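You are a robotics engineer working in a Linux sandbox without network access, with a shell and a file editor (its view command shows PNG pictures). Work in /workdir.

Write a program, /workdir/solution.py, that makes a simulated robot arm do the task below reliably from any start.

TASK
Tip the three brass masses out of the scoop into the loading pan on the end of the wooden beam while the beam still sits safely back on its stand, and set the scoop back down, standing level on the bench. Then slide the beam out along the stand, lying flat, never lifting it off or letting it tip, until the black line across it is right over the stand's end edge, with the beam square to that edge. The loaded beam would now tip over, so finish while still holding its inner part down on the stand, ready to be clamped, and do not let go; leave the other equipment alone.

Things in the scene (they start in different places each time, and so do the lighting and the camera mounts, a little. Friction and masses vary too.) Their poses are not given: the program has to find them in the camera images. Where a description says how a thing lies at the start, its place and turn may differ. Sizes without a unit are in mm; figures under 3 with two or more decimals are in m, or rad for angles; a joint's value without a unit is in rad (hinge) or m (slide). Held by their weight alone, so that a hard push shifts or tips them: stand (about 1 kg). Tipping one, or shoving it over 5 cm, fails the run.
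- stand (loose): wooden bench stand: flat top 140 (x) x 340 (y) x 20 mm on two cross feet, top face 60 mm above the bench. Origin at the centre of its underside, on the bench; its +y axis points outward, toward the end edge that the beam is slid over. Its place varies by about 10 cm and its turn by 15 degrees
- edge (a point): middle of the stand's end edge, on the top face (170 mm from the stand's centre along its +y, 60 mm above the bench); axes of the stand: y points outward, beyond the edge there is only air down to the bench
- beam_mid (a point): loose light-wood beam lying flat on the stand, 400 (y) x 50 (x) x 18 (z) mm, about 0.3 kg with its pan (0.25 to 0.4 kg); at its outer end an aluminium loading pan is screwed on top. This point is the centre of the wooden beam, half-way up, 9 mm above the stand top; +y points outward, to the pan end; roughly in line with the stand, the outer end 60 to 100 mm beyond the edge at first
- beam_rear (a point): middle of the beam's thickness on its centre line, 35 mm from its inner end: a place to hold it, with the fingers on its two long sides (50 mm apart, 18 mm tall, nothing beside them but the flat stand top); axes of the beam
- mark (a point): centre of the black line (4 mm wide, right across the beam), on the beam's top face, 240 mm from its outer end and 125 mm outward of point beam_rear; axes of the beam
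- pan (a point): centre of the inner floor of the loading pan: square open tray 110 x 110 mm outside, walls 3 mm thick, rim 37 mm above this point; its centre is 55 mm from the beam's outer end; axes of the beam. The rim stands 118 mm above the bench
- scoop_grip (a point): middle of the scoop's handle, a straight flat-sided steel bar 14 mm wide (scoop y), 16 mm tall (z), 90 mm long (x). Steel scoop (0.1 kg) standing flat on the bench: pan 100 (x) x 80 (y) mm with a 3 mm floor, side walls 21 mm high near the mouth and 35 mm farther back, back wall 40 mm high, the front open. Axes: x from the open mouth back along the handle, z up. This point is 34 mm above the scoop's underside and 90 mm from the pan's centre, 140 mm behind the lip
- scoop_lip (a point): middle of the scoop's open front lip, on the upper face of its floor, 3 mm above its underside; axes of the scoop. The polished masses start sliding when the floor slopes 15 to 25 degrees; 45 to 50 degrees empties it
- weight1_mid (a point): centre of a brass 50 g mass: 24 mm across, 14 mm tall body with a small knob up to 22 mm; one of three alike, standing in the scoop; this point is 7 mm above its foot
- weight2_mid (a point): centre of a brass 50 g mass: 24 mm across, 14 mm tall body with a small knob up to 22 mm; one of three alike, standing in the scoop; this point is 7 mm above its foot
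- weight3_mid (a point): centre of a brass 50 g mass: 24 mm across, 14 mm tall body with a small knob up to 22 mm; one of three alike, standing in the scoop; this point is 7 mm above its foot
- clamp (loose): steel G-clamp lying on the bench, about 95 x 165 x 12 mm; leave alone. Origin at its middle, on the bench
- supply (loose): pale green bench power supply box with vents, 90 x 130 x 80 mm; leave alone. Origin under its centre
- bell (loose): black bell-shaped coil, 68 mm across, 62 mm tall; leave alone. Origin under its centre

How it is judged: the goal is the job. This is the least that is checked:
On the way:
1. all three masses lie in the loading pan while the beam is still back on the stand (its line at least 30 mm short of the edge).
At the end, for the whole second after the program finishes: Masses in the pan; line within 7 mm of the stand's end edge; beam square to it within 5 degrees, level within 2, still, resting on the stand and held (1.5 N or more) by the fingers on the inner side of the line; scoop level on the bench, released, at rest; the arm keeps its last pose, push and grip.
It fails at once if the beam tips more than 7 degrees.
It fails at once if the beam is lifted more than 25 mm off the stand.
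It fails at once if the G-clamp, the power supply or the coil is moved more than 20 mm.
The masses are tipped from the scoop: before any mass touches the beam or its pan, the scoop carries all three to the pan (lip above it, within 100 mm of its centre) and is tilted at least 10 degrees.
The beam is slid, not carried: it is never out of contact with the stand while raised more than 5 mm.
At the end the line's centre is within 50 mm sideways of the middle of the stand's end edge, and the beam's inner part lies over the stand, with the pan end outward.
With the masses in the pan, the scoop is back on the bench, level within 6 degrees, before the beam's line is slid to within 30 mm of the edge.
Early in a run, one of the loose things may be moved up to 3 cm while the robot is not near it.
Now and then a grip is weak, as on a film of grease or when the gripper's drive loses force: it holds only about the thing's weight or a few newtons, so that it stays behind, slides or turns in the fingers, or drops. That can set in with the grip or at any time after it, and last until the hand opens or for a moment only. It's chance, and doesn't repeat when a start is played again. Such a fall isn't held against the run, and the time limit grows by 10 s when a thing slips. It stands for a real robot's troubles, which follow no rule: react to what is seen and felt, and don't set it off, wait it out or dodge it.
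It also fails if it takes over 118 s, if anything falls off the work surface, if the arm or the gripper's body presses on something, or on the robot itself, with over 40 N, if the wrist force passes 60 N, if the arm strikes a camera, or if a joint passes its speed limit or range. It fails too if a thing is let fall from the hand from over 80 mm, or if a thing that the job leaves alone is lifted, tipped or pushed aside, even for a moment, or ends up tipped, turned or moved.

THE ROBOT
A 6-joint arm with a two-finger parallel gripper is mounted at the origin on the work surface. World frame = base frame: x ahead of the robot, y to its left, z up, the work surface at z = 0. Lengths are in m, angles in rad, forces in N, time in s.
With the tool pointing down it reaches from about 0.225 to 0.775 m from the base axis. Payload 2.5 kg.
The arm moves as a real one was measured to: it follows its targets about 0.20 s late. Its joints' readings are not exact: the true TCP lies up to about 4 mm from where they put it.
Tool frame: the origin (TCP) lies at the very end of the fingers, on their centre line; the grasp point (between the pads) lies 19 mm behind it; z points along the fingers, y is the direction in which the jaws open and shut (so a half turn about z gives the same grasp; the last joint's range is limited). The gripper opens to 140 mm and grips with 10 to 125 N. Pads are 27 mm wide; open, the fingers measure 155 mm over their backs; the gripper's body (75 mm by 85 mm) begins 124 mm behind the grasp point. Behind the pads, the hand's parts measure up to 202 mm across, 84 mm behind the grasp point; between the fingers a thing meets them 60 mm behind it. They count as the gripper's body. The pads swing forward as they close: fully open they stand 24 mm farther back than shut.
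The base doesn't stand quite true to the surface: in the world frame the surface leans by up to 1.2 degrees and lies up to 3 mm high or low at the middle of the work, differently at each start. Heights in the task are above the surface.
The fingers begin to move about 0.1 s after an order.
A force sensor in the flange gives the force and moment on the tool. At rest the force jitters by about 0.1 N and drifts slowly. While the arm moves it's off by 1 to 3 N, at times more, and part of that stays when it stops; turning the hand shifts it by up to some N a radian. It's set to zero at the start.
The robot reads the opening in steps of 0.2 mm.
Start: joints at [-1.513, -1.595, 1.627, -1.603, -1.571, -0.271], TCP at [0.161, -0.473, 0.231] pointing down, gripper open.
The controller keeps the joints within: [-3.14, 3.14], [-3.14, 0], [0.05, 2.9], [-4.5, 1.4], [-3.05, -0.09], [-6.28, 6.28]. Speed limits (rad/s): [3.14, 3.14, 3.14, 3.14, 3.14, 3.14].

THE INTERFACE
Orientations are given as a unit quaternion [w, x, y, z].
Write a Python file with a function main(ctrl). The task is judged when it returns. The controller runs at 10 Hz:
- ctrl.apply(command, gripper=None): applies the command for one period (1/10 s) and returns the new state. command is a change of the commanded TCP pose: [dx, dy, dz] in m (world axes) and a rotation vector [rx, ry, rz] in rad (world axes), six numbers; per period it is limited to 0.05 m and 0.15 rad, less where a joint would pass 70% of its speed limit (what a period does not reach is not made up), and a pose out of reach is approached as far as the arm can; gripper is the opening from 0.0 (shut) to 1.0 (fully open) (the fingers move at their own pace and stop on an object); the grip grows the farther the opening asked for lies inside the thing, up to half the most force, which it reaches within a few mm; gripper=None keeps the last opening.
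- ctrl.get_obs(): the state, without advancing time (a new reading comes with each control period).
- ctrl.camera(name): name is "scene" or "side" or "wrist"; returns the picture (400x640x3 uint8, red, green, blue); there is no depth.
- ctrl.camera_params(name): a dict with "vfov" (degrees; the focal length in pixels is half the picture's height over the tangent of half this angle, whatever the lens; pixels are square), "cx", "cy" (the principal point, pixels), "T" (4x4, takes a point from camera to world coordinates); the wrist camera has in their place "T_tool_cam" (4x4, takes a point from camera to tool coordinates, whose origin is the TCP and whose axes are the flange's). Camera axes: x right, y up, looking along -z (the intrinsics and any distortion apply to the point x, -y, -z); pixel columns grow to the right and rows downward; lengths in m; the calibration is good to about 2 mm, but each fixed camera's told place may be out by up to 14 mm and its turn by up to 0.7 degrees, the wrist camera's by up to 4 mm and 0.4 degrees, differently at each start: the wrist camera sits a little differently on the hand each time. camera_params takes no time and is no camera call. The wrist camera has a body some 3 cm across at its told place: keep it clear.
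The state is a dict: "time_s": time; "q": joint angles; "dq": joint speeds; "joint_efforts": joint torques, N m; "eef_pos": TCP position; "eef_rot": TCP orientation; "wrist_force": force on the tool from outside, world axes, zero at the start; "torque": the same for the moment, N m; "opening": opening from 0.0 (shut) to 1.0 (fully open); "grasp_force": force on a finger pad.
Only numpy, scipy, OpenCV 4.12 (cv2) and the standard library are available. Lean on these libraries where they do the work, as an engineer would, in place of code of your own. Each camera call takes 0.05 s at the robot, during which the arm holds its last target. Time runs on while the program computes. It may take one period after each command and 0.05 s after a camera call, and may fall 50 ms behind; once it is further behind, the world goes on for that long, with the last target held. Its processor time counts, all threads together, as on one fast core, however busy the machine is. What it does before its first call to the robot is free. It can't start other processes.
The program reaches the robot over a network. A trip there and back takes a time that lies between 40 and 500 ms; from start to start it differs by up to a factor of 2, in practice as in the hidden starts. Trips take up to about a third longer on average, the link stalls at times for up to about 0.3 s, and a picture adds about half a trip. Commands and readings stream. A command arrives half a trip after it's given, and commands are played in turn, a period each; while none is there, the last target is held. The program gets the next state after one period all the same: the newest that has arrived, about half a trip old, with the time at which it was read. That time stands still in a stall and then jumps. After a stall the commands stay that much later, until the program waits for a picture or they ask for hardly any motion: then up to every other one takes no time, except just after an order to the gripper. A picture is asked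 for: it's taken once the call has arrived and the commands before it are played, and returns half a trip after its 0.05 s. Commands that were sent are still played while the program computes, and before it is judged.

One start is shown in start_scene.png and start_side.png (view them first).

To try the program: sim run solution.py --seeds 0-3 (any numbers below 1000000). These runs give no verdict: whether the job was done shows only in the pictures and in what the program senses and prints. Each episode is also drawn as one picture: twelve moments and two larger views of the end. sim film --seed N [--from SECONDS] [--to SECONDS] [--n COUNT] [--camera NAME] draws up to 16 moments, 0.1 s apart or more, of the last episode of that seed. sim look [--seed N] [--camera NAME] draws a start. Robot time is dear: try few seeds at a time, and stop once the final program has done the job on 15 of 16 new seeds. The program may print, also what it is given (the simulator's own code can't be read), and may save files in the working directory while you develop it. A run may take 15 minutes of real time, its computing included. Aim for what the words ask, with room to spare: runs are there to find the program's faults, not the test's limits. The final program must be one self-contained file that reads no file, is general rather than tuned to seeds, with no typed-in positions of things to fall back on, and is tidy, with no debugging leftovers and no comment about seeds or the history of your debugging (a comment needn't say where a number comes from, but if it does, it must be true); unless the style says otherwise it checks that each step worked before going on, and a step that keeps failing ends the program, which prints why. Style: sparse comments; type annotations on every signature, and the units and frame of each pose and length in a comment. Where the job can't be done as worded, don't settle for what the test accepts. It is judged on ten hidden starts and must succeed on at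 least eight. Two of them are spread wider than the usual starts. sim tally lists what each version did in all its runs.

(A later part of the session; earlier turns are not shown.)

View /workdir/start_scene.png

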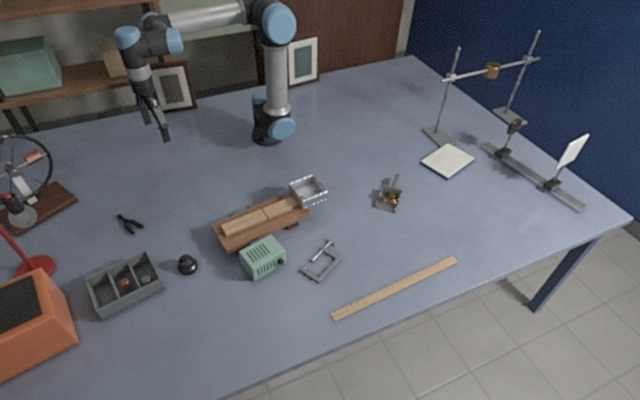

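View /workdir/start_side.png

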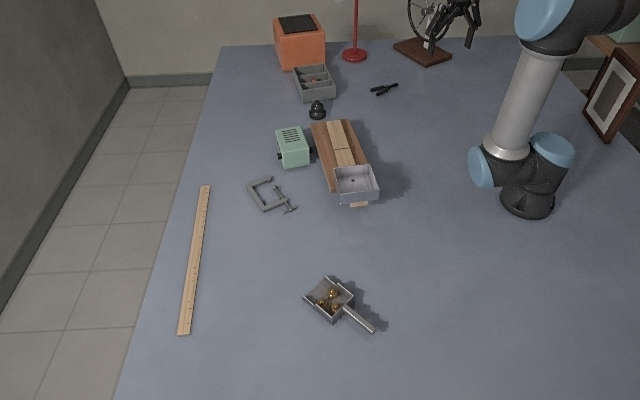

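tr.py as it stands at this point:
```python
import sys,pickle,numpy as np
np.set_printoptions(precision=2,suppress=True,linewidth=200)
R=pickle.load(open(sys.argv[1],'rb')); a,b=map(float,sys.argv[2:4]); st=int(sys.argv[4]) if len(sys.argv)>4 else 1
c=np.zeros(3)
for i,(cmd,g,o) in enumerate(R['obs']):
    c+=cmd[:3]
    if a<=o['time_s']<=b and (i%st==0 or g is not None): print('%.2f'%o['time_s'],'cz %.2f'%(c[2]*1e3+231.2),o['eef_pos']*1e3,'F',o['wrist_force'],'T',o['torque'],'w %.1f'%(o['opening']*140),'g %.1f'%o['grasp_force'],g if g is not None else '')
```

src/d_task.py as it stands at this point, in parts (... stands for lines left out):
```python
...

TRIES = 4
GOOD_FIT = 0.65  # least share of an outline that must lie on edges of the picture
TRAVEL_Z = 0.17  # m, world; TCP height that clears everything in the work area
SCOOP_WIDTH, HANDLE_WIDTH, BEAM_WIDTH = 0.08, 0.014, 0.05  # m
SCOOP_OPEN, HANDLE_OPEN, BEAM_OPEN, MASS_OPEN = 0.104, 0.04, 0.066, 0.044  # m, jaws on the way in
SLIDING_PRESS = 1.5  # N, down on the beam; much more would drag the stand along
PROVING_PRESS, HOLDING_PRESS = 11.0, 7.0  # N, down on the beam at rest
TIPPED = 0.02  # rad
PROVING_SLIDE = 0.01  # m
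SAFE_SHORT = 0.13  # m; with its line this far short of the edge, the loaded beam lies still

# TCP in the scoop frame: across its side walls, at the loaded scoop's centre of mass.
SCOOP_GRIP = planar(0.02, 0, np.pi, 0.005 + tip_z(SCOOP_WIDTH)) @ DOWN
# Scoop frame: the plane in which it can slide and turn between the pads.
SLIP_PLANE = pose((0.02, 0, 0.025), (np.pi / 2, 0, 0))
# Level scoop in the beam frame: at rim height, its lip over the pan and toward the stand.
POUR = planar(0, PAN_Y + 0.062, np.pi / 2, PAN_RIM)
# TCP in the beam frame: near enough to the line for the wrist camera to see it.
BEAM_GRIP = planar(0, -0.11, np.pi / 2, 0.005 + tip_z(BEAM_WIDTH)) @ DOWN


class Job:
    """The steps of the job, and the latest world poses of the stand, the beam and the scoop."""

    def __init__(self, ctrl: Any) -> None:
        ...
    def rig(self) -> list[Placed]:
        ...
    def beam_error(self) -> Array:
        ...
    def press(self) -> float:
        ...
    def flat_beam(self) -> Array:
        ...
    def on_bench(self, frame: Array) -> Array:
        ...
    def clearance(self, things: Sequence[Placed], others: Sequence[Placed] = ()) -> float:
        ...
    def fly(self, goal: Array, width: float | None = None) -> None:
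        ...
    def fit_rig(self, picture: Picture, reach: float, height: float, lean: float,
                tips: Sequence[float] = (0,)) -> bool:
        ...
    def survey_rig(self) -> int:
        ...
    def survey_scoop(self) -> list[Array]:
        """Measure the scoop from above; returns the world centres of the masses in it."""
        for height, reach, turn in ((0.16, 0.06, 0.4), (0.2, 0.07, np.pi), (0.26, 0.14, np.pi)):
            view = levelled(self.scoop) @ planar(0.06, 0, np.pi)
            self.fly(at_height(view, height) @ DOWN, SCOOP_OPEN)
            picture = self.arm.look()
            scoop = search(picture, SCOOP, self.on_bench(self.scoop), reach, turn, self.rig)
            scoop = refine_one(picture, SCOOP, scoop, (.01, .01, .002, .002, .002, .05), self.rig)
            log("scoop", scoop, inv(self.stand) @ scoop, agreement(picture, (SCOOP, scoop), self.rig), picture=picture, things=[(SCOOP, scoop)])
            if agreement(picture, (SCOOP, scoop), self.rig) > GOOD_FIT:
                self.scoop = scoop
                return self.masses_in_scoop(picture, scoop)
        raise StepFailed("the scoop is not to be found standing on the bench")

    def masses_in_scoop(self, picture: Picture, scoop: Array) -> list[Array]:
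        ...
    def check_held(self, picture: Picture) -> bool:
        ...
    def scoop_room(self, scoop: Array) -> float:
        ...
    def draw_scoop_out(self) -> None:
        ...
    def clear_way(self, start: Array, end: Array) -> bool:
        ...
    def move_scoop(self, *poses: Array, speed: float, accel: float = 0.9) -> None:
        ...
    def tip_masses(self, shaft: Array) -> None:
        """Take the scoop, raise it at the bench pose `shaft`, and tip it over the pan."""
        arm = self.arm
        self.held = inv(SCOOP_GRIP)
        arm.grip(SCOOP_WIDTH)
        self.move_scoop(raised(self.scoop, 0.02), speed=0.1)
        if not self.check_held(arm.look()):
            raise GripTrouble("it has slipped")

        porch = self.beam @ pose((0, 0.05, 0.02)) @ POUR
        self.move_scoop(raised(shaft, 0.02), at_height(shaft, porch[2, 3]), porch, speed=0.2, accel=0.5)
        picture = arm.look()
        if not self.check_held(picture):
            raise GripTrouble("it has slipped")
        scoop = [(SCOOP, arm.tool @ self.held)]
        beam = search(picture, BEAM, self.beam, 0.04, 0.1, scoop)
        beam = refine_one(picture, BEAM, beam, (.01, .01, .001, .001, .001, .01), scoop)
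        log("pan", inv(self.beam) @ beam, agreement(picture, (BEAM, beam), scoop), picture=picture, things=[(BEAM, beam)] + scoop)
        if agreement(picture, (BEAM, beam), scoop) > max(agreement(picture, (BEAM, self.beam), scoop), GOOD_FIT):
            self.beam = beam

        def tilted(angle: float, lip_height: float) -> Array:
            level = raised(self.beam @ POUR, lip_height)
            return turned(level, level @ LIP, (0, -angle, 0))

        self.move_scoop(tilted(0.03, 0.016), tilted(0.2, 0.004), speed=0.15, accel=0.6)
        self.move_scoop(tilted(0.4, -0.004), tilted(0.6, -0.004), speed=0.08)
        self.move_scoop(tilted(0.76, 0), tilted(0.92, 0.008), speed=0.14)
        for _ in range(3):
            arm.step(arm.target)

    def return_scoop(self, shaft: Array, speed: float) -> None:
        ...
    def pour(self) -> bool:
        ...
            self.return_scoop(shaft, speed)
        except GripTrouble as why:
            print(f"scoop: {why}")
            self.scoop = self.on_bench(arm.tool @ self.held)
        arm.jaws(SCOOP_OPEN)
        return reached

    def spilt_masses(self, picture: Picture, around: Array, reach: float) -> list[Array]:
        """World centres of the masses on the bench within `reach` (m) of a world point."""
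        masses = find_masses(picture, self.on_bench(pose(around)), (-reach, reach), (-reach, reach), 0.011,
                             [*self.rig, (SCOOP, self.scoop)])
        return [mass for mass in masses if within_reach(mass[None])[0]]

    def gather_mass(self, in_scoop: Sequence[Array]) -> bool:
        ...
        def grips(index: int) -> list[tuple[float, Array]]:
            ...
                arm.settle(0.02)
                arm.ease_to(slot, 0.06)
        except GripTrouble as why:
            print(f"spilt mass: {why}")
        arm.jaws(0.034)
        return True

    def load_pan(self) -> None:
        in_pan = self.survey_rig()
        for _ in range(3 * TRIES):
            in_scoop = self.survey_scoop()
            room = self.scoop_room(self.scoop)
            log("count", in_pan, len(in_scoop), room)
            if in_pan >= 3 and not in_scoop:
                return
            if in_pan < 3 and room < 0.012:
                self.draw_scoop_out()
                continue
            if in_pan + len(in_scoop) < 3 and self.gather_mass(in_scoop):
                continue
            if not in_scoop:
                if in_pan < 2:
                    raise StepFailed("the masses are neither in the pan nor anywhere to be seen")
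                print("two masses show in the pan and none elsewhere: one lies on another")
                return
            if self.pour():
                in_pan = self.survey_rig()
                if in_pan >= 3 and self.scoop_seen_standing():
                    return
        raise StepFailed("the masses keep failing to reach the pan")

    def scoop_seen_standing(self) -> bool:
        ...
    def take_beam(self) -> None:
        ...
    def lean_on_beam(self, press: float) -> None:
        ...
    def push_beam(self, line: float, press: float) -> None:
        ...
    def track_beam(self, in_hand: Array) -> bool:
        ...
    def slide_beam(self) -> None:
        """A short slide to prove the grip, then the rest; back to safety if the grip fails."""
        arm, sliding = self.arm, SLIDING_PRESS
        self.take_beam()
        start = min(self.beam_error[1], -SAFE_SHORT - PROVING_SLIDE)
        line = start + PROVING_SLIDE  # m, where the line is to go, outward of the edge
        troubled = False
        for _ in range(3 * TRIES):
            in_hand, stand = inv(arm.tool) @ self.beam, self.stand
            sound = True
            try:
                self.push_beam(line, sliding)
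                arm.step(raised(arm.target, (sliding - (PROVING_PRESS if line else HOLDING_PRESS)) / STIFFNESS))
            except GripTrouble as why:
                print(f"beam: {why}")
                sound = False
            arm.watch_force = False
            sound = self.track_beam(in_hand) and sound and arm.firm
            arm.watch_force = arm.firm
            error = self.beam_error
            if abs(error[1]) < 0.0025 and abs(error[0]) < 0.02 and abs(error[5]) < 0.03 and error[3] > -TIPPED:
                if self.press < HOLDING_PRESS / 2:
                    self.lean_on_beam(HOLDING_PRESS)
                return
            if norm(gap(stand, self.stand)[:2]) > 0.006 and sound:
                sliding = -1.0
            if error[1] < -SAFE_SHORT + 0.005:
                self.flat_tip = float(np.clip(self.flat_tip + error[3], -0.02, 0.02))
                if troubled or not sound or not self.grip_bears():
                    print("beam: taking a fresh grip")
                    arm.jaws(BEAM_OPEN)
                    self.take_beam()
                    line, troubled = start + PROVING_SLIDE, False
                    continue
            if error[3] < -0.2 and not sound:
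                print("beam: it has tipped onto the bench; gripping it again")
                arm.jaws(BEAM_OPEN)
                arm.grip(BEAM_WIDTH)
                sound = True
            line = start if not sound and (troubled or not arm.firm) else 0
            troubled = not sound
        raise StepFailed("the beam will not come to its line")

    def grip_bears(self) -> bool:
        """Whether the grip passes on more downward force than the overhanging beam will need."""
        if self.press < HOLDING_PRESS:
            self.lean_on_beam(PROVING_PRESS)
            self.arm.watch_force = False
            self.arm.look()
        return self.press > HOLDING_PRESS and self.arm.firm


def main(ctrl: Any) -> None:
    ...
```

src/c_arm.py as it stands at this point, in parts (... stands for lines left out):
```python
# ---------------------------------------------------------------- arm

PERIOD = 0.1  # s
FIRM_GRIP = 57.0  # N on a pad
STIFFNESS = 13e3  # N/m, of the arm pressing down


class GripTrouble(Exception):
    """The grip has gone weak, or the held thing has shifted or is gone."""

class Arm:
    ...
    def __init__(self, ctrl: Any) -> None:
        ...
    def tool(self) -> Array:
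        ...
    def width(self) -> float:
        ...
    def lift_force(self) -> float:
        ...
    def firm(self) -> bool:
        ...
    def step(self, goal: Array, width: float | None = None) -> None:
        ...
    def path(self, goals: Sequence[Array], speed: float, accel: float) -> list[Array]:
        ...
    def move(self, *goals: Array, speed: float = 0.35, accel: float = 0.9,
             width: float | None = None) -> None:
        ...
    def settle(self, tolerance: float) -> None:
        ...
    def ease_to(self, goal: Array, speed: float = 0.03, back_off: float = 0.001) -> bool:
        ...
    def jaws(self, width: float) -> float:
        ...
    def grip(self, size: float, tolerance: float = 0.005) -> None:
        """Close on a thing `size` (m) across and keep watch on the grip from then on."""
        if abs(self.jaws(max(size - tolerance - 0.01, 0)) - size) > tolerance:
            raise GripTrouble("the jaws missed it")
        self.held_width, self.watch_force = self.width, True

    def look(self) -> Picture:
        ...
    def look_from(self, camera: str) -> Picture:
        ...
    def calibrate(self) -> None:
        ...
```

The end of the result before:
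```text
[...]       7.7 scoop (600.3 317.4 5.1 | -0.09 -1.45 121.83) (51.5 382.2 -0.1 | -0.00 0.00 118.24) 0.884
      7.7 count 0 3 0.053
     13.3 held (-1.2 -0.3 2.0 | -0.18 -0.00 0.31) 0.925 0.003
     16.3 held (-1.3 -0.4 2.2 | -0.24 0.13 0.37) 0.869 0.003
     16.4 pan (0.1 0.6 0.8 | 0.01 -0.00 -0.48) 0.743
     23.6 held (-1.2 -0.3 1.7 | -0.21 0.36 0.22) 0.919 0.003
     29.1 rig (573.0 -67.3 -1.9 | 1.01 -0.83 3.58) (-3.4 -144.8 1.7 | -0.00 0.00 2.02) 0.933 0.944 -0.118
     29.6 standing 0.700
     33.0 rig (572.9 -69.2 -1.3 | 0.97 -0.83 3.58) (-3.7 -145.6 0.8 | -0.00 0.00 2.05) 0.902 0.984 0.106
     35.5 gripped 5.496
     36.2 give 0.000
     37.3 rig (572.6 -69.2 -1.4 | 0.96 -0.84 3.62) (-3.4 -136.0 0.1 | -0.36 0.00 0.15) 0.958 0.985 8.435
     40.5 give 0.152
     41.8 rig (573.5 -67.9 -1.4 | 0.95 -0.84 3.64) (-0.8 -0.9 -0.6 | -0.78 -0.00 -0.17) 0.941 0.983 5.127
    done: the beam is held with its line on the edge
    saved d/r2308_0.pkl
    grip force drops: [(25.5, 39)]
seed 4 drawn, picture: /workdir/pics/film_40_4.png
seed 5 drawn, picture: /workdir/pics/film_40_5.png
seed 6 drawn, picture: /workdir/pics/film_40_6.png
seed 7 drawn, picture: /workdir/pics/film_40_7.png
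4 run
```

```bash
cd /workdir; sim film --seed 7 --from 16.8 --to 21.3 --n 16 --camera wrist; python3 - <<'E'
import pickle,cv2,numpy as np
rows=[]
for f in ('7719_0','3051_0','6110_0','2308_0'):
    R=pickle.load(open(f'd/r{f}.pkl','rb')); ev=R['ev']
    i=[k for k,e in enumerate(ev) if e[1]=='standing'][0]
    a=cv2.resize(ev[i-1][2][60:240,170:350,::-1],(400,400),interpolation=cv2.INTER_CUBIC)
    rows.append(np.vstack([a,ev[-1][2][:,120:520,::-1]]))
cv2.imwrite('m.png',np.hstack(rows))
E
```

View /workdir/m.png

```text
picture: /workdir/pics/part_1_7.png
```

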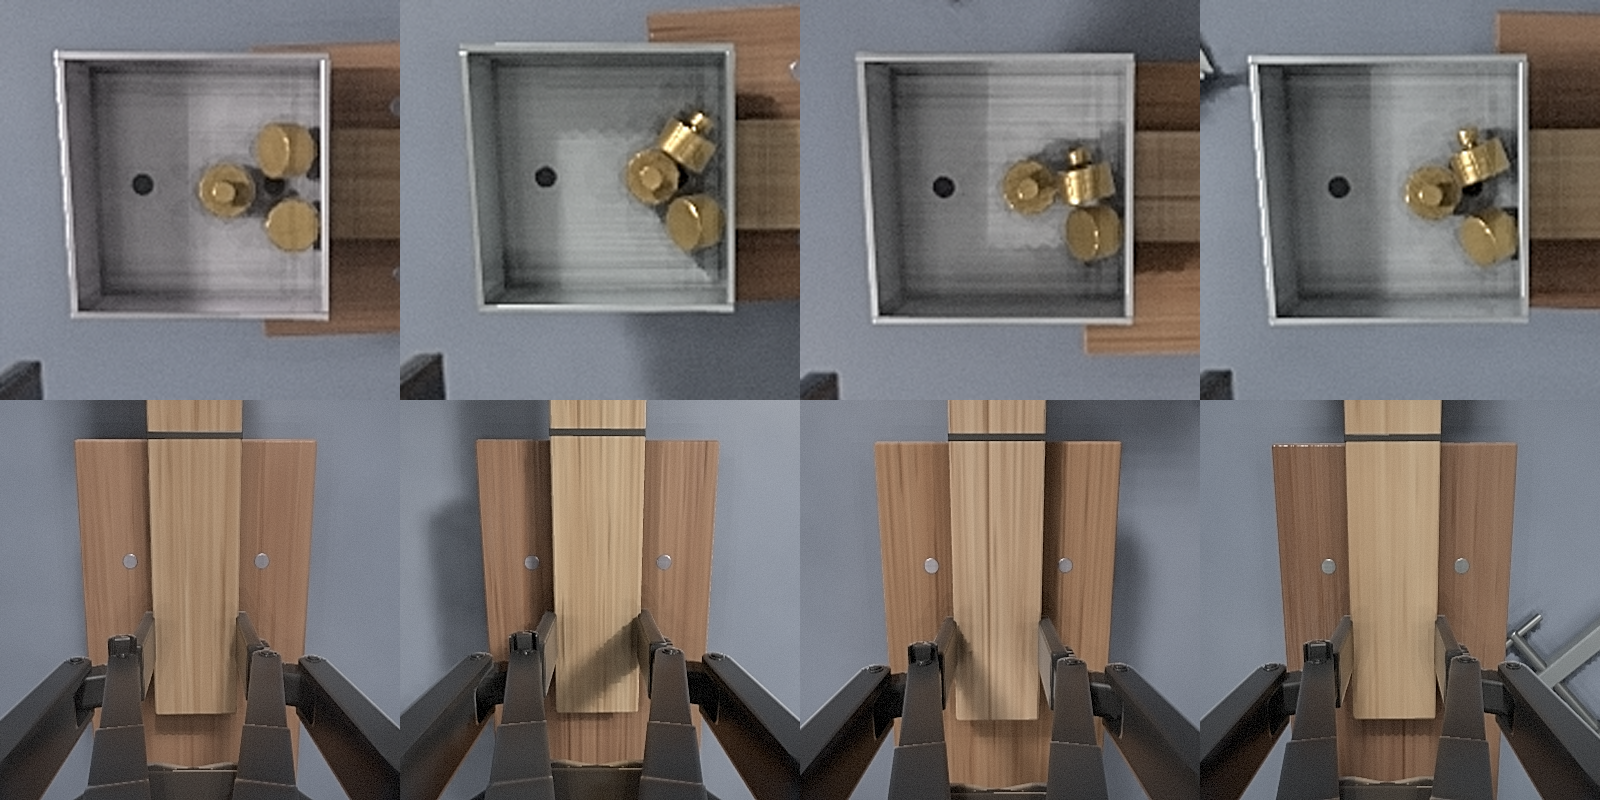

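View /workdir/pics/part_1_7.png

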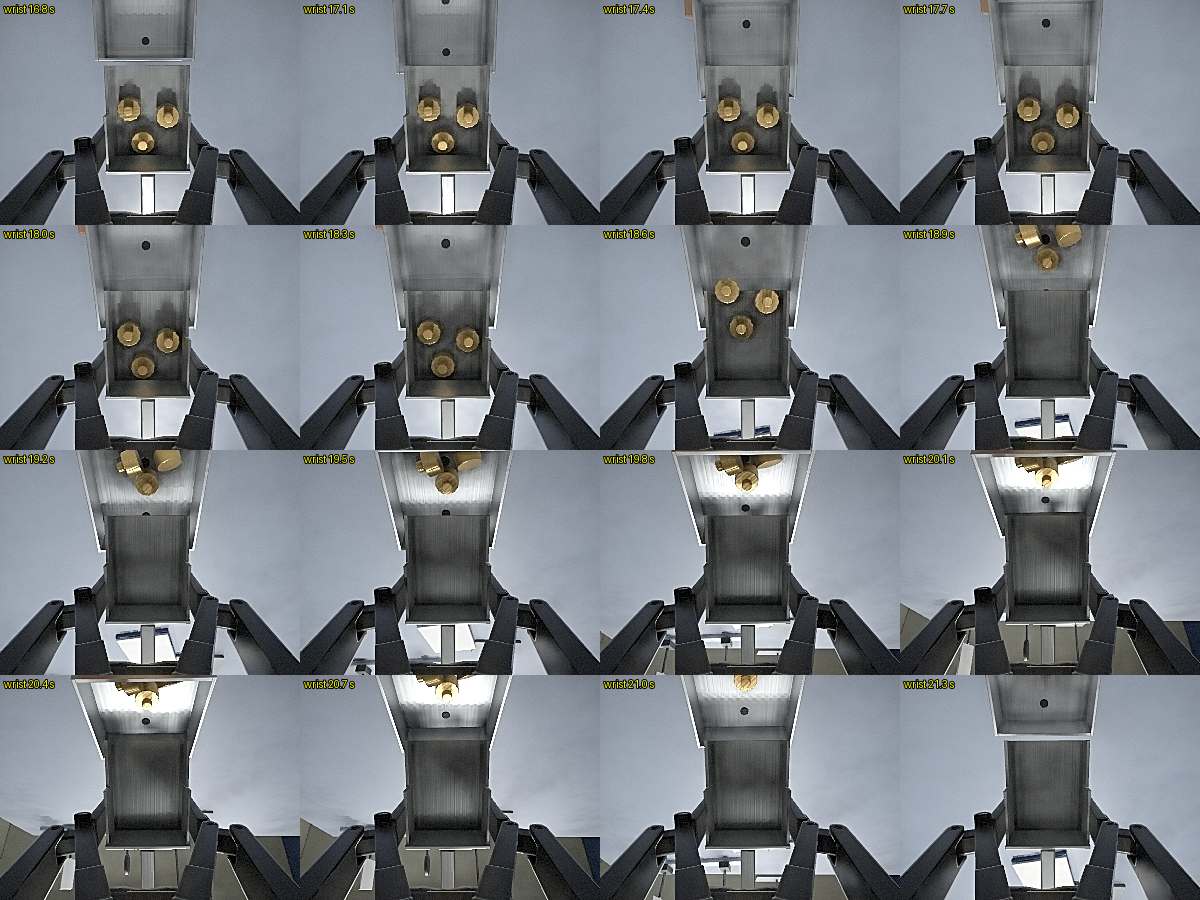

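```bash
cd /workdir; python3 - <<'E'
s=open('src/d_task.py').read()
s=s.replace("PROVING_PRESS, HOLDING_PRESS = 11.0, 7.0  # N, down on the beam at rest","PROVING_PRESS, HOLDING_PRESS = 12.0, 9.5  # N, down on the beam at rest\nLEAST_PRESS = 6.0  # N; more than the overhanging beam needs to lie flat")
s=s.replace("if self.press < HOLDING_PRESS / 2:","if self.press < LEAST_PRESS:").replace("if self.press < HOLDING_PRESS:","if self.press < LEAST_PRESS:").replace("self.press > HOLDING_PRESS and","self.press > LEAST_PRESS and")
s=s.replace('''tilted(0.76, 0), tilted(0.92, 0.008), speed=0.14)
        for _ in range(3):
            arm.step(arm.target)
''','''tilted(0.75, 0), tilted(0.9, 0.008), speed=0.14)
        arm.step(arm.target)
''')
open('src/d_task.py','w').write(s)
E
cat > src/y_inject.py <<'E'

_apply = Spy.apply
_st = {'n': -1, 'g': None, 'held': 0}
def _inj(s, cmd, gripper=None):
    o = s.c.get_obs()
    if gripper is not None: _st['g'] = gripper
    _st['held'] = _st['held'] + 1 if o['grasp_force'] > 10 else 0
    if _st['n'] < 0 and _st['held'] and COND(o, _st['held']):
        _st['n'] = 0; print('INJECT', o['time_s'], o['eef_pos']); gripper = o['opening'] + 0.035
    elif 0 <= _st['n'] < 4:
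        _st['n'] += 1
        if _st['n'] == 3: gripper = _st['g']
    return _apply(s, cmd, gripper)
Spy.apply = _inj
E
mk(){ cat src/[a-d]_*.py src/z_dev.py src/y_inject.py > $1; echo "def COND(o,h): return $2" >> $1; }
mk i1.py "0.5<o['opening']<0.6 and o['eef_pos'][2]>0.03"
mk i2.py "0.5<o['opening']<0.6 and o['eef_pos'][2]>0.13 and np.abs(o['dq']).max()<0.1"
sim run i1.py --seeds 7; sim run i2.py --seeds 4
```

```text
seed 7: stopped at 30.07 s: the force at the wrist passed 60 N (30.07 s, 0.86 s of it while the program computed)
  peaks (forces smoothed over 0.04 s; joint_speed as a share of its limit): {'wrist_N': 61.39, 'joint_speed': 0.49}
  printed:
      4.8 rig (572.7 -67.4 -2.2 | 0.96 -0.55 3.62) (-3.5 -144.5 1.2 | -0.00 0.00 2.22) 0.934 0.944 0.051
      7.6 scoop (600.2 317.3 4.6 | 0.02 -1.34 121.81) (51.8 382.3 -0.1 | -0.00 0.01 118.20) 0.897
      7.6 count 0 3 0.053
     13.1 held (-1.2 -0.3 2.3 | -0.15 0.63 0.37) 0.932 0.003
    INJECT 14.45 [0.53431152 0.31033381 0.03600733]
    scoop: the grip has gone weak
     14.9 trouble
    scoop: the jaws have lost it
     19.3 rig (573.1 -67.4 -1.8 | 1.08 -0.92 3.59) (-3.3 -144.4 1.4 | -0.00 0.00 2.17) 0.935 0.941 -0.222
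     22.5 scoop (551.9 281.0 4.1 | 0.05 -1.61 98.87) (0.8 349.0 -0.6 | -0.00 0.01 95.28) 0.898
     22.5 count 0 2 0.032
     23.1 spilt [[0.57676533 0.27973617 0.01601732] [0.56976617 0.30773301 0.01645162]]
    saved d/r2308_1.pkl
    grip force drops: [(14.9, 3)]
seed 7 drawn, picture: /workdir/pics/film_41_7.png
1 run
seed 4: ran (76.95 s, 1.82 s of it while the program computed)
  peaks (forces smoothed over 0.04 s; joint_speed as a share of its limit): {'wrist_N': 11.35, 'joint_speed': 0.47}
  printed:
      4.5 rig (441.4 -30.6 1.6 | 0.15 -0.05 1.37) (1.1 -164.9 0.8 | -0.00 -0.00 -2.30) 0.907 0.936 0.134
      7.3 scoop (636.7 198.6 1.0 | 0.06 -0.17 101.59) (200.7 224.4 -1.4 | -0.01 0.00 100.22) 0.865
      7.3 count 0 3 0.047
     12.4 held (-1.0 -0.4 0.6 | -0.01 0.70 0.09) 0.923 0.003
    INJECT 14.8833 [0.44997297 0.29094393 0.14420156]
     15.5 held (-1.1 -0.3 0.9 | 0.02 0.45 0.07) 0.871 0.003
     15.6 pan (3.7 1.5 -0.0 | -0.00 -0.00 0.43) 0.879
    scoop: the grip has gone weak
     15.7 trouble
    scoop: the jaws have lost it
     19.7 rig (441.2 -30.5 1.5 | 0.11 0.26 1.38) (0.7 -165.9 -0.4 | -0.00 -0.00 -2.29) 0.904 0.937 -0.048
     22.8 scoop (449.4 282.8 1.6 | 0.28 0.13 88.35) (15.8 313.0 -0.4 | -0.00 0.00 86.97) 0.864
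     22.8 count 0 2 0.019
     23.3 spilt [[0.43544898 0.23880039 0.01301278] [0.33145008 0.29779942 0.01359784] [0.47244859 0.31480057 0.01298038]]
    spilt mass: the grip has gone weak
     30.8 scoop (449.6 282.8 1.9 | 0.28 0.14 88.30) (15.9 313.0 -0.1 | -0.01 0.01 86.92) 0.867
     30.8 count 0 2 0.019
     31.4 spilt [[0.43562389 0.23779154 0.01301015] [0.47162351 0.31479171 0.01298416] [0.33162499 0.29779057 0.01359702]]
     42.5 scoop (449.4 282.8 2.0 | 0.28 0.14 88.62) (15.8 313.1 -0.0 | -0.01 0.01 87.25) 0.866
     42.5 count 0 3 0.019
     47.6 held (-1.3 -0.4 0.9 | 0.05 0.61 -0.12) 0.892 0.003
     49.9 held (-1.5 -0.3 1.4 | 0.01 0.31 -0.15) 0.861 0.003
     50.0 pan (1.7 2.2 0.6 | 0.00 -0.00 -0.07) 0.822
     56.3 held (-1.3 -0.4 1.1 | 0.04 0.07 -0.12) 0.907 0.003
     62.5 rig (441.4 -30.4 2.0 | 0.21 0.00 1.33) (1.0 -164.9 1.2 | -0.00 -0.00 -2.23) 0.907 0.943 -0.110
     62.9 standing 0.746
     66.2 rig (441.9 -35.0 1.3 | 0.15 0.01 1.53) (0.8 -164.3 1.5 | -0.00 -0.00 -2.43) 0.920 0.971 0.244
     68.8 gripped 9.178
     69.3 give 0.000
     70.4 rig (441.8 -35.2 1.4 | 0.13 0.01 1.39) (0.9 -154.9 0.7 | -0.57 0.00 0.04) 0.882 0.939 9.127
     73.9 give -0.108
     75.3 rig (441.7 -33.2 1.9 | 0.13 0.01 1.28) (-0.3 -1.8 -0.8 | -0.99 0.00 0.21) 0.915 0.942 4.709
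    done: the beam is held with its line on the edge
    saved d/r7719_1.pkl
    grip force drops: [(27.1, 48)]
seed 4 drawn, picture: /workdir/pics/film_42_4.png
1 run
```

```bash
cd /workdir; python3 - <<'E'
import pickle,cv2,numpy as np
a=[]
for f,ts in (('2308_1',(22.3,)),('7719_1',(22.6,30.6,42.3))):
    R=pickle.load(open(f'd/r{f}.pkl','rb'))
    for t in ts: a.append(min(R['pics'],key=lambda p:abs(p[2]['time_s']-t))[1][...,::-1])
cv2.imwrite('m.png',cv2.resize(np.vstack([np.hstack(a[:2]),np.hstack(a[2:])]),None,fx=1.4,fy=1.4))
E
python3 tr.py d/r2308_1.pkl 24 31 2; python3 tr.py d/r7719_1.pkl 26 28.5
```

View /workdir/m.png

```text
24.07 cz 62.78 [568.76 308.15 122.84] F [ 0.83 -1.57 -0.2 ] T [-0.04 -0.02 -0.01] w 44.0 g 0.0 
24.27 cz 62.78 [569.66 307.63  82.33] F [ 0.73 -0.28 -0.05] T [-0.03  0.02 -0.  ] w 44.0 g 0.0 
24.45 cz 54.45 [569.46 307.49  66.39] F [-0.28 -0.94 -0.18] T [-0.04  0.03 -0.  ] w 44.0 g 0.0 
24.65 cz 43.34 [569.55 307.5   63.28] F [ 0.1  -0.48  0.34] T [-0.02  0.02 -0.01] w 44.0 g 0.0 
24.87 cz 32.23 [569.65 307.53  60.66] F [ 0.23 -0.62  0.63] T [-0.04  0.01  0.  ] w 44.0 g 0.0 
25.06 cz 21.12 [569.55 307.49  52.25] F [-0.4  -0.79  0.23] T [-0.03  0.03 -0.01] w 44.0 g 0.0 
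25.24 cz 12.78 [569.62 307.51  42.48] F [ 0.39 -0.77  0.8 ] T [-0.03  0.02  0.  ] w 44.0 g 0.0 
25.46 cz 12.78 [569.59 307.55  30.5 ] F [ 0.25 -0.98  0.09] T [-0.04  0.03 -0.01] w 44.0 g 0.0 
25.66 cz 12.78 [569.63 307.53  19.71] F [ 0.31 -1.28  0.43] T [-0.05  0.02 -0.02] w 44.0 g 0.0 
25.86 cz 12.78 [569.51 307.47  13.88] F [ 0.05 -0.64  0.03] T [-0.03  0.02 -0.02] w 44.0 g 0.0 
26.07 cz 12.78 [569.58 307.51  12.94] F [ 0.24 -0.41  0.19] T [-0.03  0.02 -0.01] w 44.0 g 0.0 0.014285714285714285
26.26 cz 12.78 [569.6  307.51  12.82] F [ 0.27 -0.84  0.02] T [-0.03  0.02 -0.01] w 44.0 g 0.0 
26.44 cz 12.78 [569.57 307.52  12.78] F [ 0.01 -0.7   0.2 ] T [-0.01  0.02  0.01] w 44.0 g 0.0 
26.67 cz 12.78 [570.26 307.72  13.74] F [ 1.72 -0.62  9.84] T [-0.06  0.25 -0.04] w 22.9 g 60.7 
26.86 cz 12.78 [570.26 307.7   13.73] F [ 1.61 -0.43  9.44] T [-0.07  0.22 -0.03] w 22.9 g 60.7 
27.07 cz 36.37 [570.27 307.67  13.72] F [ 1.73 -0.75  9.32] T [-0.06  0.22 -0.04] w 22.9 g 60.7 
27.27 cz 91.39 [570.28 307.72  13.75] F [ 1.71 -0.47  9.27] T [-0.06  0.23 -0.05] w 22.9 g 60.7 
27.46 cz 146.42 [569.29 307.41  18.19] F [ 0.28 -0.86 -3.49] T [-0.03  0.03 -0.01] w 22.3 g 61.1 
27.67 cz 170.00 [569.61 307.53  49.32] F [ 0.54 -1.03 -3.81] T [-0.01 -0.01 -0.  ] w 22.3 g 61.1 
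27.86 cz 170.00 [570.55 307.79 101.24] F [ 0.57 -0.64 -1.42] T [-0.01 -0.03 -0.01] w 22.3 g 61.1 
28.06 cz 149.66 [570.41 307.74 147.24] F [ 0.16 -0.57 -0.61] T [-0.02 -0.02 -0.01] w 22.3 g 61.1 
28.26 cz 98.10 [568.43 302.49 166.14] F [ 0.54  1.23 -1.59] T [ 0.14 -0.03 -0.01] w 22.3 g 61.1 
28.46 cz 76.01 [561.94 277.43 167.59] F [-0.86 -0.74 -0.36] T [-0.1   0.   -0.01] w 22.3 g 61.1 
28.67 cz 76.01 [557.43 259.55 134.15] F [-0.85 -1.09 -2.23] T [-0.09 -0.   -0.  ] w 22.3 g 61.1 
28.87 cz 76.01 [556.02 256.61  95.2 ] F [-0.15 -0.15 -2.01] T [-0.01  0.06 -0.02] w 22.3 g 61.5 
29.02 cz 67.82 [555.48 256.11  80.83] F [-0.02 -0.38 -2.03] T [ 0.02  0.03 -0.01] w 22.3 g 61.3 
29.24 cz 56.91 [555.49 256.13  76.4 ] F [-0.18  1.82 -2.47] T [0.73 0.09 0.02] w 22.3 g 61.2 
29.47 cz 46.01 [555.53 256.24  73.73] F [ 0.44  1.07 -1.38] T [ 0.45  0.05 -0.02] w 22.3 g 61.2 
29.65 cz 35.10 [555.5  256.17  65.96] F [-1.08 -0.17  0.67] T [ 0.04  0.3  -0.08] w 22.3 g 62.4 
29.86 cz 24.19 [556.03 256.09  55.78] F [-0.65 -0.92 10.78] T [-0.89  0.58 -0.05] w 22.3 g 65.3 
26.04 cz 9.95 [331.53 297.81  19.36] F [0.1  1.41 0.38] T [ 0.07 -0.   -0.  ] w 44.0 g 0.0 
26.12 cz 9.95 [331.46 297.79  15.32] F [-0.46  1.58  0.29] T [ 0.07 -0.    0.  ] w 44.0 g 0.0 
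26.24 cz 9.95 [331.42 297.74  11.84] F [-0.3   1.57 -0.02] T [ 0.06 -0.01 -0.01] w 44.0 g 0.0 
26.32 cz 9.95 [331.44 297.75  10.8 ] F [-0.58  1.53 -0.12] T [ 0.06  0.01 -0.  ] w 44.0 g 0.0 
26.43 cz 9.95 [331.47 297.78  10.24] F [-0.65  1.59 -0.02] T [ 0.07  0.02 -0.01] w 44.0 g 0.0 0.014285714285714285
26.55 cz 9.95 [331.48 297.77  10.04] F [-0.73  1.54  0.14] T [ 0.07  0.02 -0.01] w 44.0 g 0.0 
26.65 cz 9.95 [331.49 297.74   9.98] F [-0.53  1.54  0.17] T [ 0.08  0.   -0.01] w 44.0 g 0.0 
26.74 cz 9.95 [331.48 297.77   9.96] F [-0.52  1.54 -0.04] T [ 0.06  0.01 -0.01] w 44.0 g 0.0 
26.84 cz 9.95 [331.5  297.76   9.96] F [-0.77  1.5   0.11] T [ 0.08  0.   -0.  ] w 30.0 g 0.0 
26.94 cz 9.95 [331.67 297.84  10.12] F [-0.72  1.67  3.08] T [ 0.05  0.05 -0.01] w 20.7 g 60.9 
27.04 cz 9.95 [331.68 297.85  10.14] F [-0.74  1.61  3.01] T [ 0.05  0.03 -0.01] w 20.7 g 60.9 
27.12 cz 9.95 [331.63 297.83  10.09] F [-1.08  1.84  1.92] T [ 0.12  0.2  -0.01] w 20.7 g 47.7 
27.24 cz 9.95 [331.48 297.76   9.95] F [-0.59  1.56  0.17] T [ 0.09  0.02 -0.01] w 23.7 g 2.4 
27.34 cz 9.95 [331.47 297.78   9.97] F [-0.38  1.45  0.21] T [ 0.09  0.01 -0.01] w 23.7 g 2.2 
27.44 cz 9.95 [331.52 297.74   9.96] F [-0.6   1.65  0.35] T [ 0.09  0.02 -0.  ] w 23.7 g 2.2 
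27.54 cz 17.96 [331.52 297.77   9.98] F [-0.48  1.65  0.47] T [ 0.09  0.01 -0.01] w 23.7 g 2.2 
27.65 cz 17.96 [331.51 297.76   9.96] F [-0.43  1.74  0.31] T [ 0.09  0.02 -0.01] w 23.7 g 2.2 0.24285714285714285
27.74 cz 17.96 [331.49 297.78   9.95] F [-0.55  1.92  0.21] T [ 0.09  0.01 -0.01] w 23.7 g 2.2 
27.84 cz 17.96 [331.46 297.73  10.01] F [-0.56  1.57  0.07] T [ 0.09 -0.01 -0.  ] w 23.7 g 2.1 
27.93 cz 17.96 [331.37 297.7   11.71] F [-0.49  1.74 -0.22] T [ 0.07  0.01 -0.  ] w 23.7 g 2.1 
28.03 cz 17.96 [331.55 297.81  15.28] F [-0.61  1.2  -0.03] T [ 0.07 -0.01 -0.01] w 33.2 g 0.0 
28.10 cz 25.56 [331.55 297.81  16.54] F [-0.52  1.5   0.11] T [0.06 0.01 0.  ] w 34.0 g 0.0 
28.23 cz 40.76 [331.56 297.79  17.57] F [-0.65  1.39 -0.32] T [ 0.06 -0.   -0.01] w 34.0 g 0.0 
28.33 cz 63.57 [331.48 297.77  17.8 ] F [-0.5   1.19 -0.33] T [ 0.06  0.   -0.01] w 34.0 g 0.0 
28.43 cz 93.99 [331.49 297.77  17.95] F [-0.3   1.33 -0.36] T [ 0.05  0.01 -0.01] w 34.0 g 0.0
```

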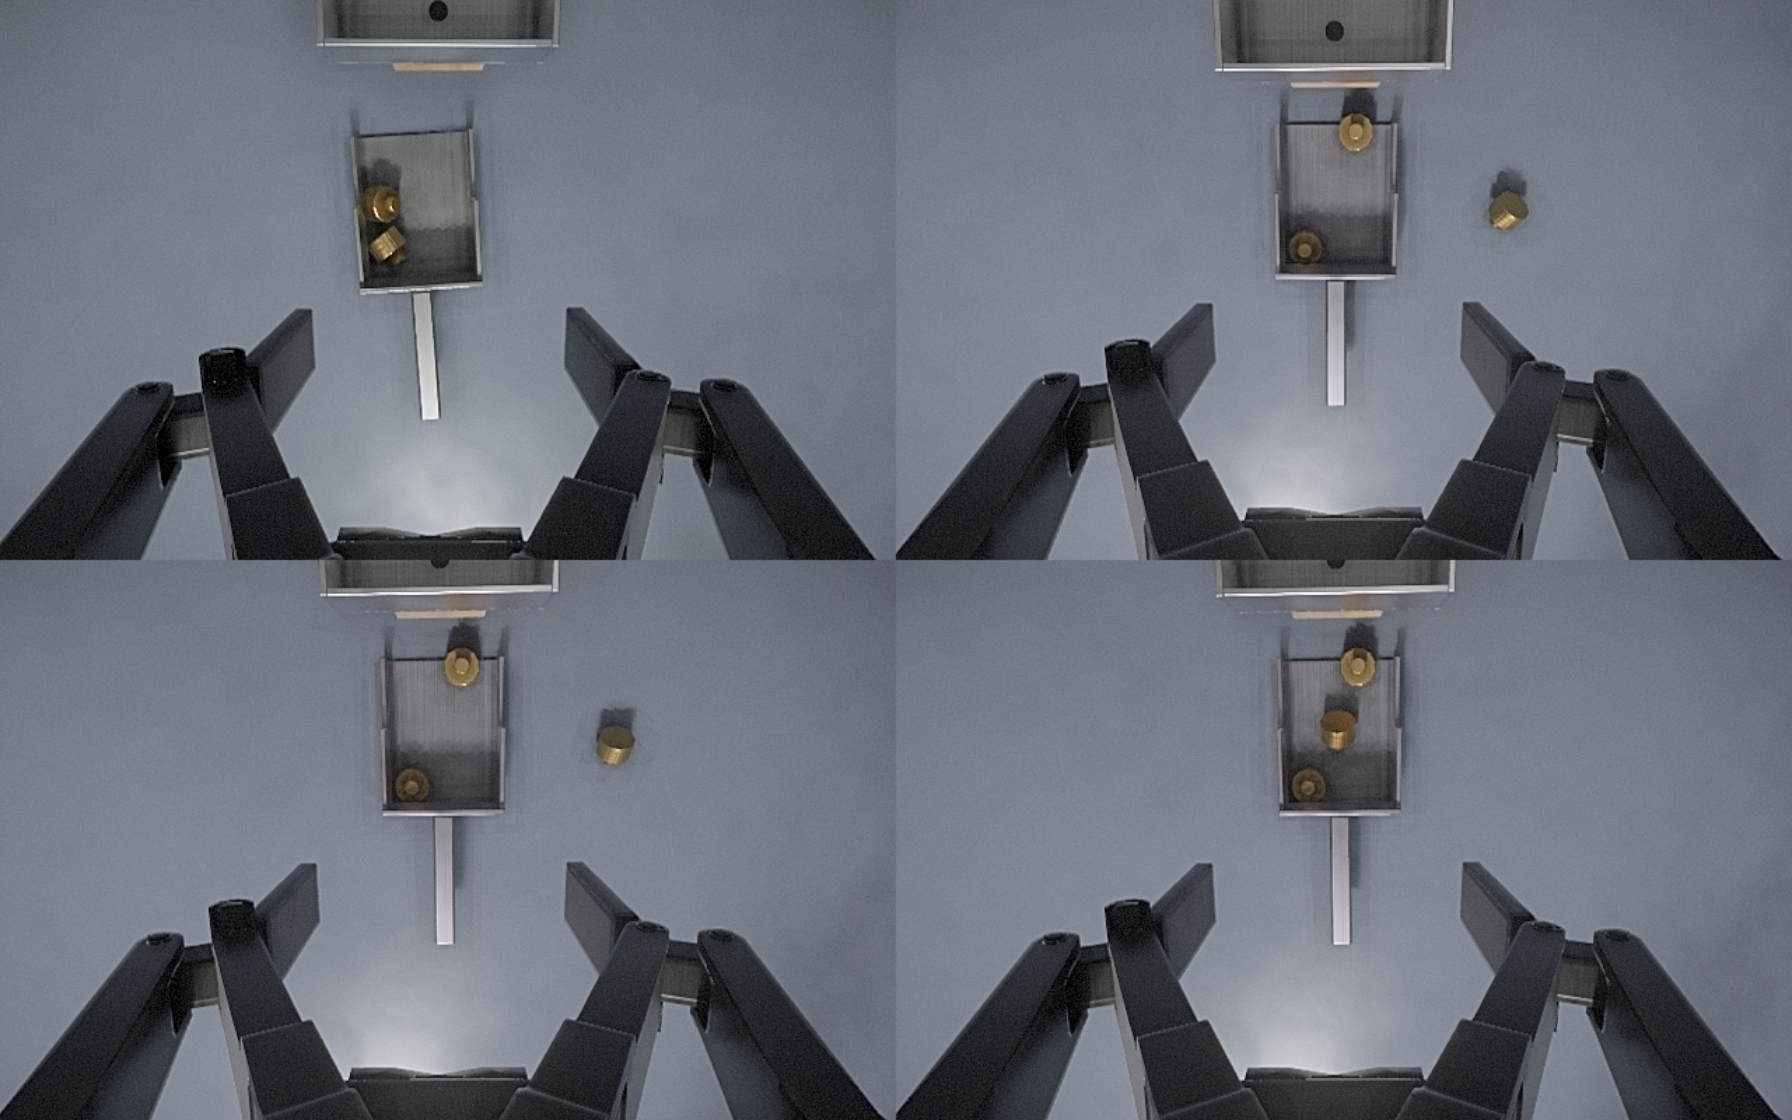

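```bash
cd /workdir; python3 - <<'E'
s=open('src/d_task.py').read()
a=s.index("    def spilt_masses"); b=s.index("    def load_pan")
s=s[:a]+'''    def find_spilt(self) -> list[Array]:
        """Poses of masses on the bench: looked for from here, then from around the pan."""
        for offset in (None, (0, 0.4, 0), (0.2, 0.2, 0), (-0.22, 0.2, 0)):  # m, beam frame
            if offset:
                self.fly(at_height(levelled(self.beam) @ pose(offset), 0.28) @ DOWN, STROKE)
            picture = self.arm.look()
            below = self.on_bench(pose(picture.eye))
            spilt = []
            for centre in find_masses(picture, below, (-.35, .35), (-.35, .35), 0.011, self.rig):
                x, y, _ = carry(inv(self.scoop), centre)
                if within_reach(centre[None])[0] and not (-0.057 < x < 0.05 and abs(y) < 0.04):
                    spilt.append(self.on_bench(pose(centre)))
            log("spilt", spilt, picture=picture, things=[(SCOOP, self.scoop)])
            if spilt:
                return spilt
        return []

    def gather_mass(self, spilt: Sequence[Array], in_scoop: Sequence[Array]) -> None:
        """One try at putting a spilt mass back into the scoop."""
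        arm, hand = self.arm, hand_shape(MASS_OPEN)
        options = []
        for mass, turn in itertools.product(spilt, (0, 0.5, -0.5, 1, -1, 1.5)):
            grip = mass @ planar(0, 0, yaw_of(self.scoop) + np.pi + turn) @ MASS_GRIP
            others = [(SCOOP, self.scoop)] + [(MASS, other) for other in spilt if other is not mass]
            options.append((min(self.clearance([(hand, grip)], others), 0.012), grip))
        room, grip = max(options, key=lambda option: option[0])
        if room < 0.001:
            raise StepFailed("there is no room to pick up a spilt mass")

        inside = [(MASS, self.on_bench(pose(centre))) for centre in in_scoop]
        spots = [self.scoop @ planar(x, y, np.pi, z) for z in (0.006, 0.03)
                 for x in (0.025, 0.01, -0.005, -0.02) for y in (0, 0.008, -0.008)]
        spot = next((s for s in spots if self.clearance([(MASS, s), (hand_shape(0.034), s @ MASS_GRIP)], inside) > 0.002),
                    spots[-1]) @ MASS_GRIP
        self.fly(raised(grip, 0.045), MASS_OPEN)
        arm.settle(0.02)
        try:
            if arm.ease_to(grip, 0.05):
                arm.grip(2 * MASS_RADIUS, 0.012)
                above = raised(spot, 0.05)
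                if all(self.clearance([(hand, p)]) > 0.01 for p in arm.path([raised(grip, 0.05), above], 0.4, 1)):
                    arm.move(raised(grip, 0.05), above, speed=0.25)
                else:
                    self.fly(above)
                arm.settle(0.02)
                arm.ease_to(spot, 0.05)
        except GripTrouble as why:
            print(f"spilt mass: {why}")
        arm.jaws(0.034)

'''+s[b:]
s=s.replace('''            if in_pan + len(in_scoop) < 3 and self.gather_mass(in_scoop):
                continue
''','''            if in_pan + len(in_scoop) < 3 and (spilt := self.find_spilt()):
                self.gather_mass(spilt, in_scoop)
                continue
''')
s=s.replace("# TCP in the beam frame:","# TCP in the frame of a mass on the bench.\nMASS_GRIP = pose((0, 0, 0.003 + tip_z(2 * MASS_RADIUS))) @ DOWN\n# TCP in the beam frame:")
s=s.replace('''            self.fly(at_height(view, height) @ DOWN, SCOOP_OPEN)''','''            self.fly(at_height(view, height) @ DOWN, SCOOP_OPEN)''')
open('src/d_task.py','w').write(s)
s=open('src/c_arm.py').read()
s=s.replace("FIRM_GRIP = 57.0","FIRM_GRIP = 55.0")
s=s.replace('''        if abs(self.jaws(max(size - tolerance - 0.01, 0)) - size) > tolerance:''','''        if abs(self.jaws(max(size - 0.02, 0)) - size) > tolerance:''')
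open('src/c_arm.py','w').write(s)
E
mk(){ cat src/[a-d]_*.py src/z_dev.py src/y_inject.py > $1; echo "def COND(o,h): return $2" >> $1; }
mk i1.py "0.5<o['opening']<0.6 and o['eef_pos'][2]>0.03"
mk i3.py "0.3<o['opening']<0.4 and h>38"
sim run i1.py --seeds 7; sim run i3.py --seeds 4
```

```text
seed 7: ran (98.99 s, 2.52 s of it while the program computed)
  peaks (forces smoothed over 0.04 s; joint_speed as a share of its limit): {'wrist_N': 34.8, 'joint_speed': 0.49}
  printed:
      4.8 rig (572.7 -67.4 -2.2 | 0.96 -0.55 3.62) (-3.5 -144.5 1.2 | -0.00 0.00 2.22) 0.934 0.944 0.046
      7.6 scoop (600.2 317.3 4.6 | 0.02 -1.35 121.77) (51.8 382.3 -0.1 | -0.00 0.01 118.15) 0.897
      7.6 count 0 3 0.053
     13.1 held (-1.2 -0.4 2.3 | -0.16 0.37 0.39) 0.937 0.003
    INJECT 14.4917 [0.53453551 0.31041895 0.03498877]
    scoop: the grip has gone weak
     15.0 trouble
    scoop: the jaws have lost it
     19.2 rig (573.2 -67.3 -1.5 | 1.16 -1.03 3.60) (-3.3 -144.0 1.8 | -0.00 0.00 2.13) 0.935 0.941 -0.157
     22.4 scoop (546.5 280.5 4.2 | 0.06 -1.74 96.35) (-4.8 348.8 -1.1 | 0.00 0.01 92.75) 0.851
     22.4 count 0 2 0.033
     23.1 spilt []
     26.2 spilt []
     28.7 spilt []
     31.7 spilt []
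     38.5 held (-1.2 -0.2 1.9 | 0.11 -0.62 0.35) 0.900 0.003
     40.9 held (-1.2 -0.2 1.8 | 0.13 -0.22 0.35) 0.906 0.003
     41.0 pan (2.6 1.2 0.1 | -0.00 0.00 0.22) 0.759
     47.5 held (-1.4 -0.1 1.9 | 0.18 -0.09 0.24) 0.868 0.003
     53.5 rig (573.0 -67.2 -1.6 | 1.06 -0.90 3.62) (-3.5 -144.1 1.8 | -0.00 0.00 2.10) 0.930 0.946 -0.541
     56.6 scoop (546.8 282.1 4.2 | 0.09 -1.55 96.12) (-4.0 350.3 -0.5 | -0.00 0.01 92.50) 0.864
     56.6 count 2 0 0.035
     57.2 spilt []
     60.3 spilt []
     63.0 spilt []
     65.9 spilt []
    two masses show in the pan and none elsewhere: one lies on another
     69.2 rig (573.0 -69.3 -1.4 | 1.02 -0.89 3.57) (-3.6 -144.6 0.7 | -0.00 0.00 2.20) 0.906 0.984 0.167
     71.8 gripped 5.214
     72.4 give 0.000
     73.5 rig (572.7 -69.4 -1.4 | 1.00 -0.89 3.60) (-3.3 -135.0 0.3 | -0.50 0.00 0.15) 0.958 0.985 9.194
     76.8 give 0.116
     78.0 rig (573.6 -69.5 -1.4 | 0.99 -0.90 3.62) (-1.2 -3.6 1.1 | -4.42 -0.00 -0.03) 0.937 0.985 1.571
     83.5 give 0.417
     84.8 rig (574.1 -75.4 -1.5 | 0.98 -0.90 3.47) (-0.9 -137.9 3.2 | -1.49 0.00 0.19) 0.959 0.983 10.909
    beam: taking a fresh grip
     87.2 rig (574.1 -70.6 -1.3 | 0.95 -0.90 3.50) (-1.0 -143.0 0.4 | -0.00 0.00 0.08) 0.930 0.985 -0.464
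     90.0 gripped 5.394
     90.6 give 0.000
     91.8 rig (574.0 -72.4 -1.5 | 0.94 -0.90 3.53) (-0.8 -133.5 0.3 | -0.45 0.00 0.08) 0.959 0.985 9.540
     94.8 give 0.130
     96.1 rig (574.6 -69.5 -1.5 | 0.93 -0.90 3.48) (-0.9 -2.6 -0.3 | -0.79 0.00 0.07) 0.944 0.984 7.121
     96.4 give 0.000
     97.5 rig (574.5 -69.3 -1.4 | 0.92 -0.90 3.43) (-0.2 -0.1 -0.5 | -0.81 0.00 0.08) 0.943 0.983 10.137
    done: the beam is held with its line on the edge
    saved d/r2308_2.pkl
    grip force drops: [(49.5, 39), (77.1, 20)]
seed 7 drawn, picture: /workdir/pics/film_43_7.png
1 run
seed 4: stopped at 43.30 s: the force at the wrist passed 60 N (43.3 s, 1.21 s of it while the program computed)
  peaks (forces smoothed over 0.04 s; joint_speed as a share of its limit): {'wrist_N': 60.57, 'joint_speed': 0.48}
  printed:
      4.5 rig (441.4 -30.6 1.5 | 0.17 -0.01 1.38) (1.0 -164.9 0.8 | -0.00 -0.00 -2.30) 0.907 0.933 -0.101
      7.2 scoop (636.6 198.6 0.7 | 0.11 -0.15 101.56) (200.7 224.4 -1.5 | -0.01 0.00 100.18) 0.865
      7.2 count 0 3 0.047
     12.4 held (-1.0 -0.5 0.9 | -0.05 0.78 0.13) 0.925 0.003
     15.5 held (-1.2 -0.4 1.4 | 0.02 0.65 0.08) 0.868 0.003
     15.6 pan (2.8 1.3 -0.1 | -0.01 -0.00 0.23) 0.888
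     22.0 held (-1.1 -0.3 0.9 | 0.04 1.06 0.10) 0.907 0.003
     27.7 rig (441.5 -30.5 1.8 | 0.25 -0.19 1.37) (1.2 -164.8 1.4 | -0.00 -0.00 -2.30) 0.907 0.936 0.212
     28.1 standing 0.668
     31.4 rig (442.2 -35.2 1.3 | 0.20 -0.19 1.39) (0.9 -164.0 1.6 | -0.00 -0.00 -2.30) 0.918 0.972 0.065
     34.2 gripped 8.767
     34.8 give 0.000
     35.9 rig (442.0 -35.5 1.2 | 0.18 -0.18 1.43) (1.2 -154.5 0.9 | -0.61 -0.00 -0.12) 0.878 0.936 8.658
    INJECT 38.1667 [ 0.44307356 -0.05916715  0.07055882]
    beam: the grip has gone weak
     40.1 rig (442.1 -35.4 2.0 | 0.19 -0.18 1.38) (-2.4 -22.9 2.1 | -2.54 -0.05 -2.05) 0.912 0.632 -1.435
     40.1 rig (442.1 -35.8 1.9 | 0.19 -0.19 1.39) (-2.4 -23.1 1.8 | -4.77 -0.08 -1.81) 0.911 0.636 -1.435
     40.2 rig (442.2 -36.8 1.9 | 0.20 -0.19 1.39) (-2.4 -23.0 2.2 | -7.48 -0.10 -1.51) 0.850 0.626 -1.435
     40.2 rig (441.9 -31.9 2.1 | 0.20 -0.18 1.33) (-1.3 -31.1 9.2 | -13.38 -0.08 -0.65) 0.911 0.712 -1.435
     40.4 rig (441.7 -27.2 2.2 | 0.19 -0.17 1.25) (-0.6 -38.4 15.7 | -18.43 0.04 0.28) 0.911 0.915 -1.435
    beam: the stand's edge is still out of sight
    beam: it has tipped onto the bench; gripping it again
    saved d/r7719_2.pkl
    grip force drops: [(39.3, 39)]
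seed 4 drawn, picture: /workdir/pics/film_44_4.png
1 run
```

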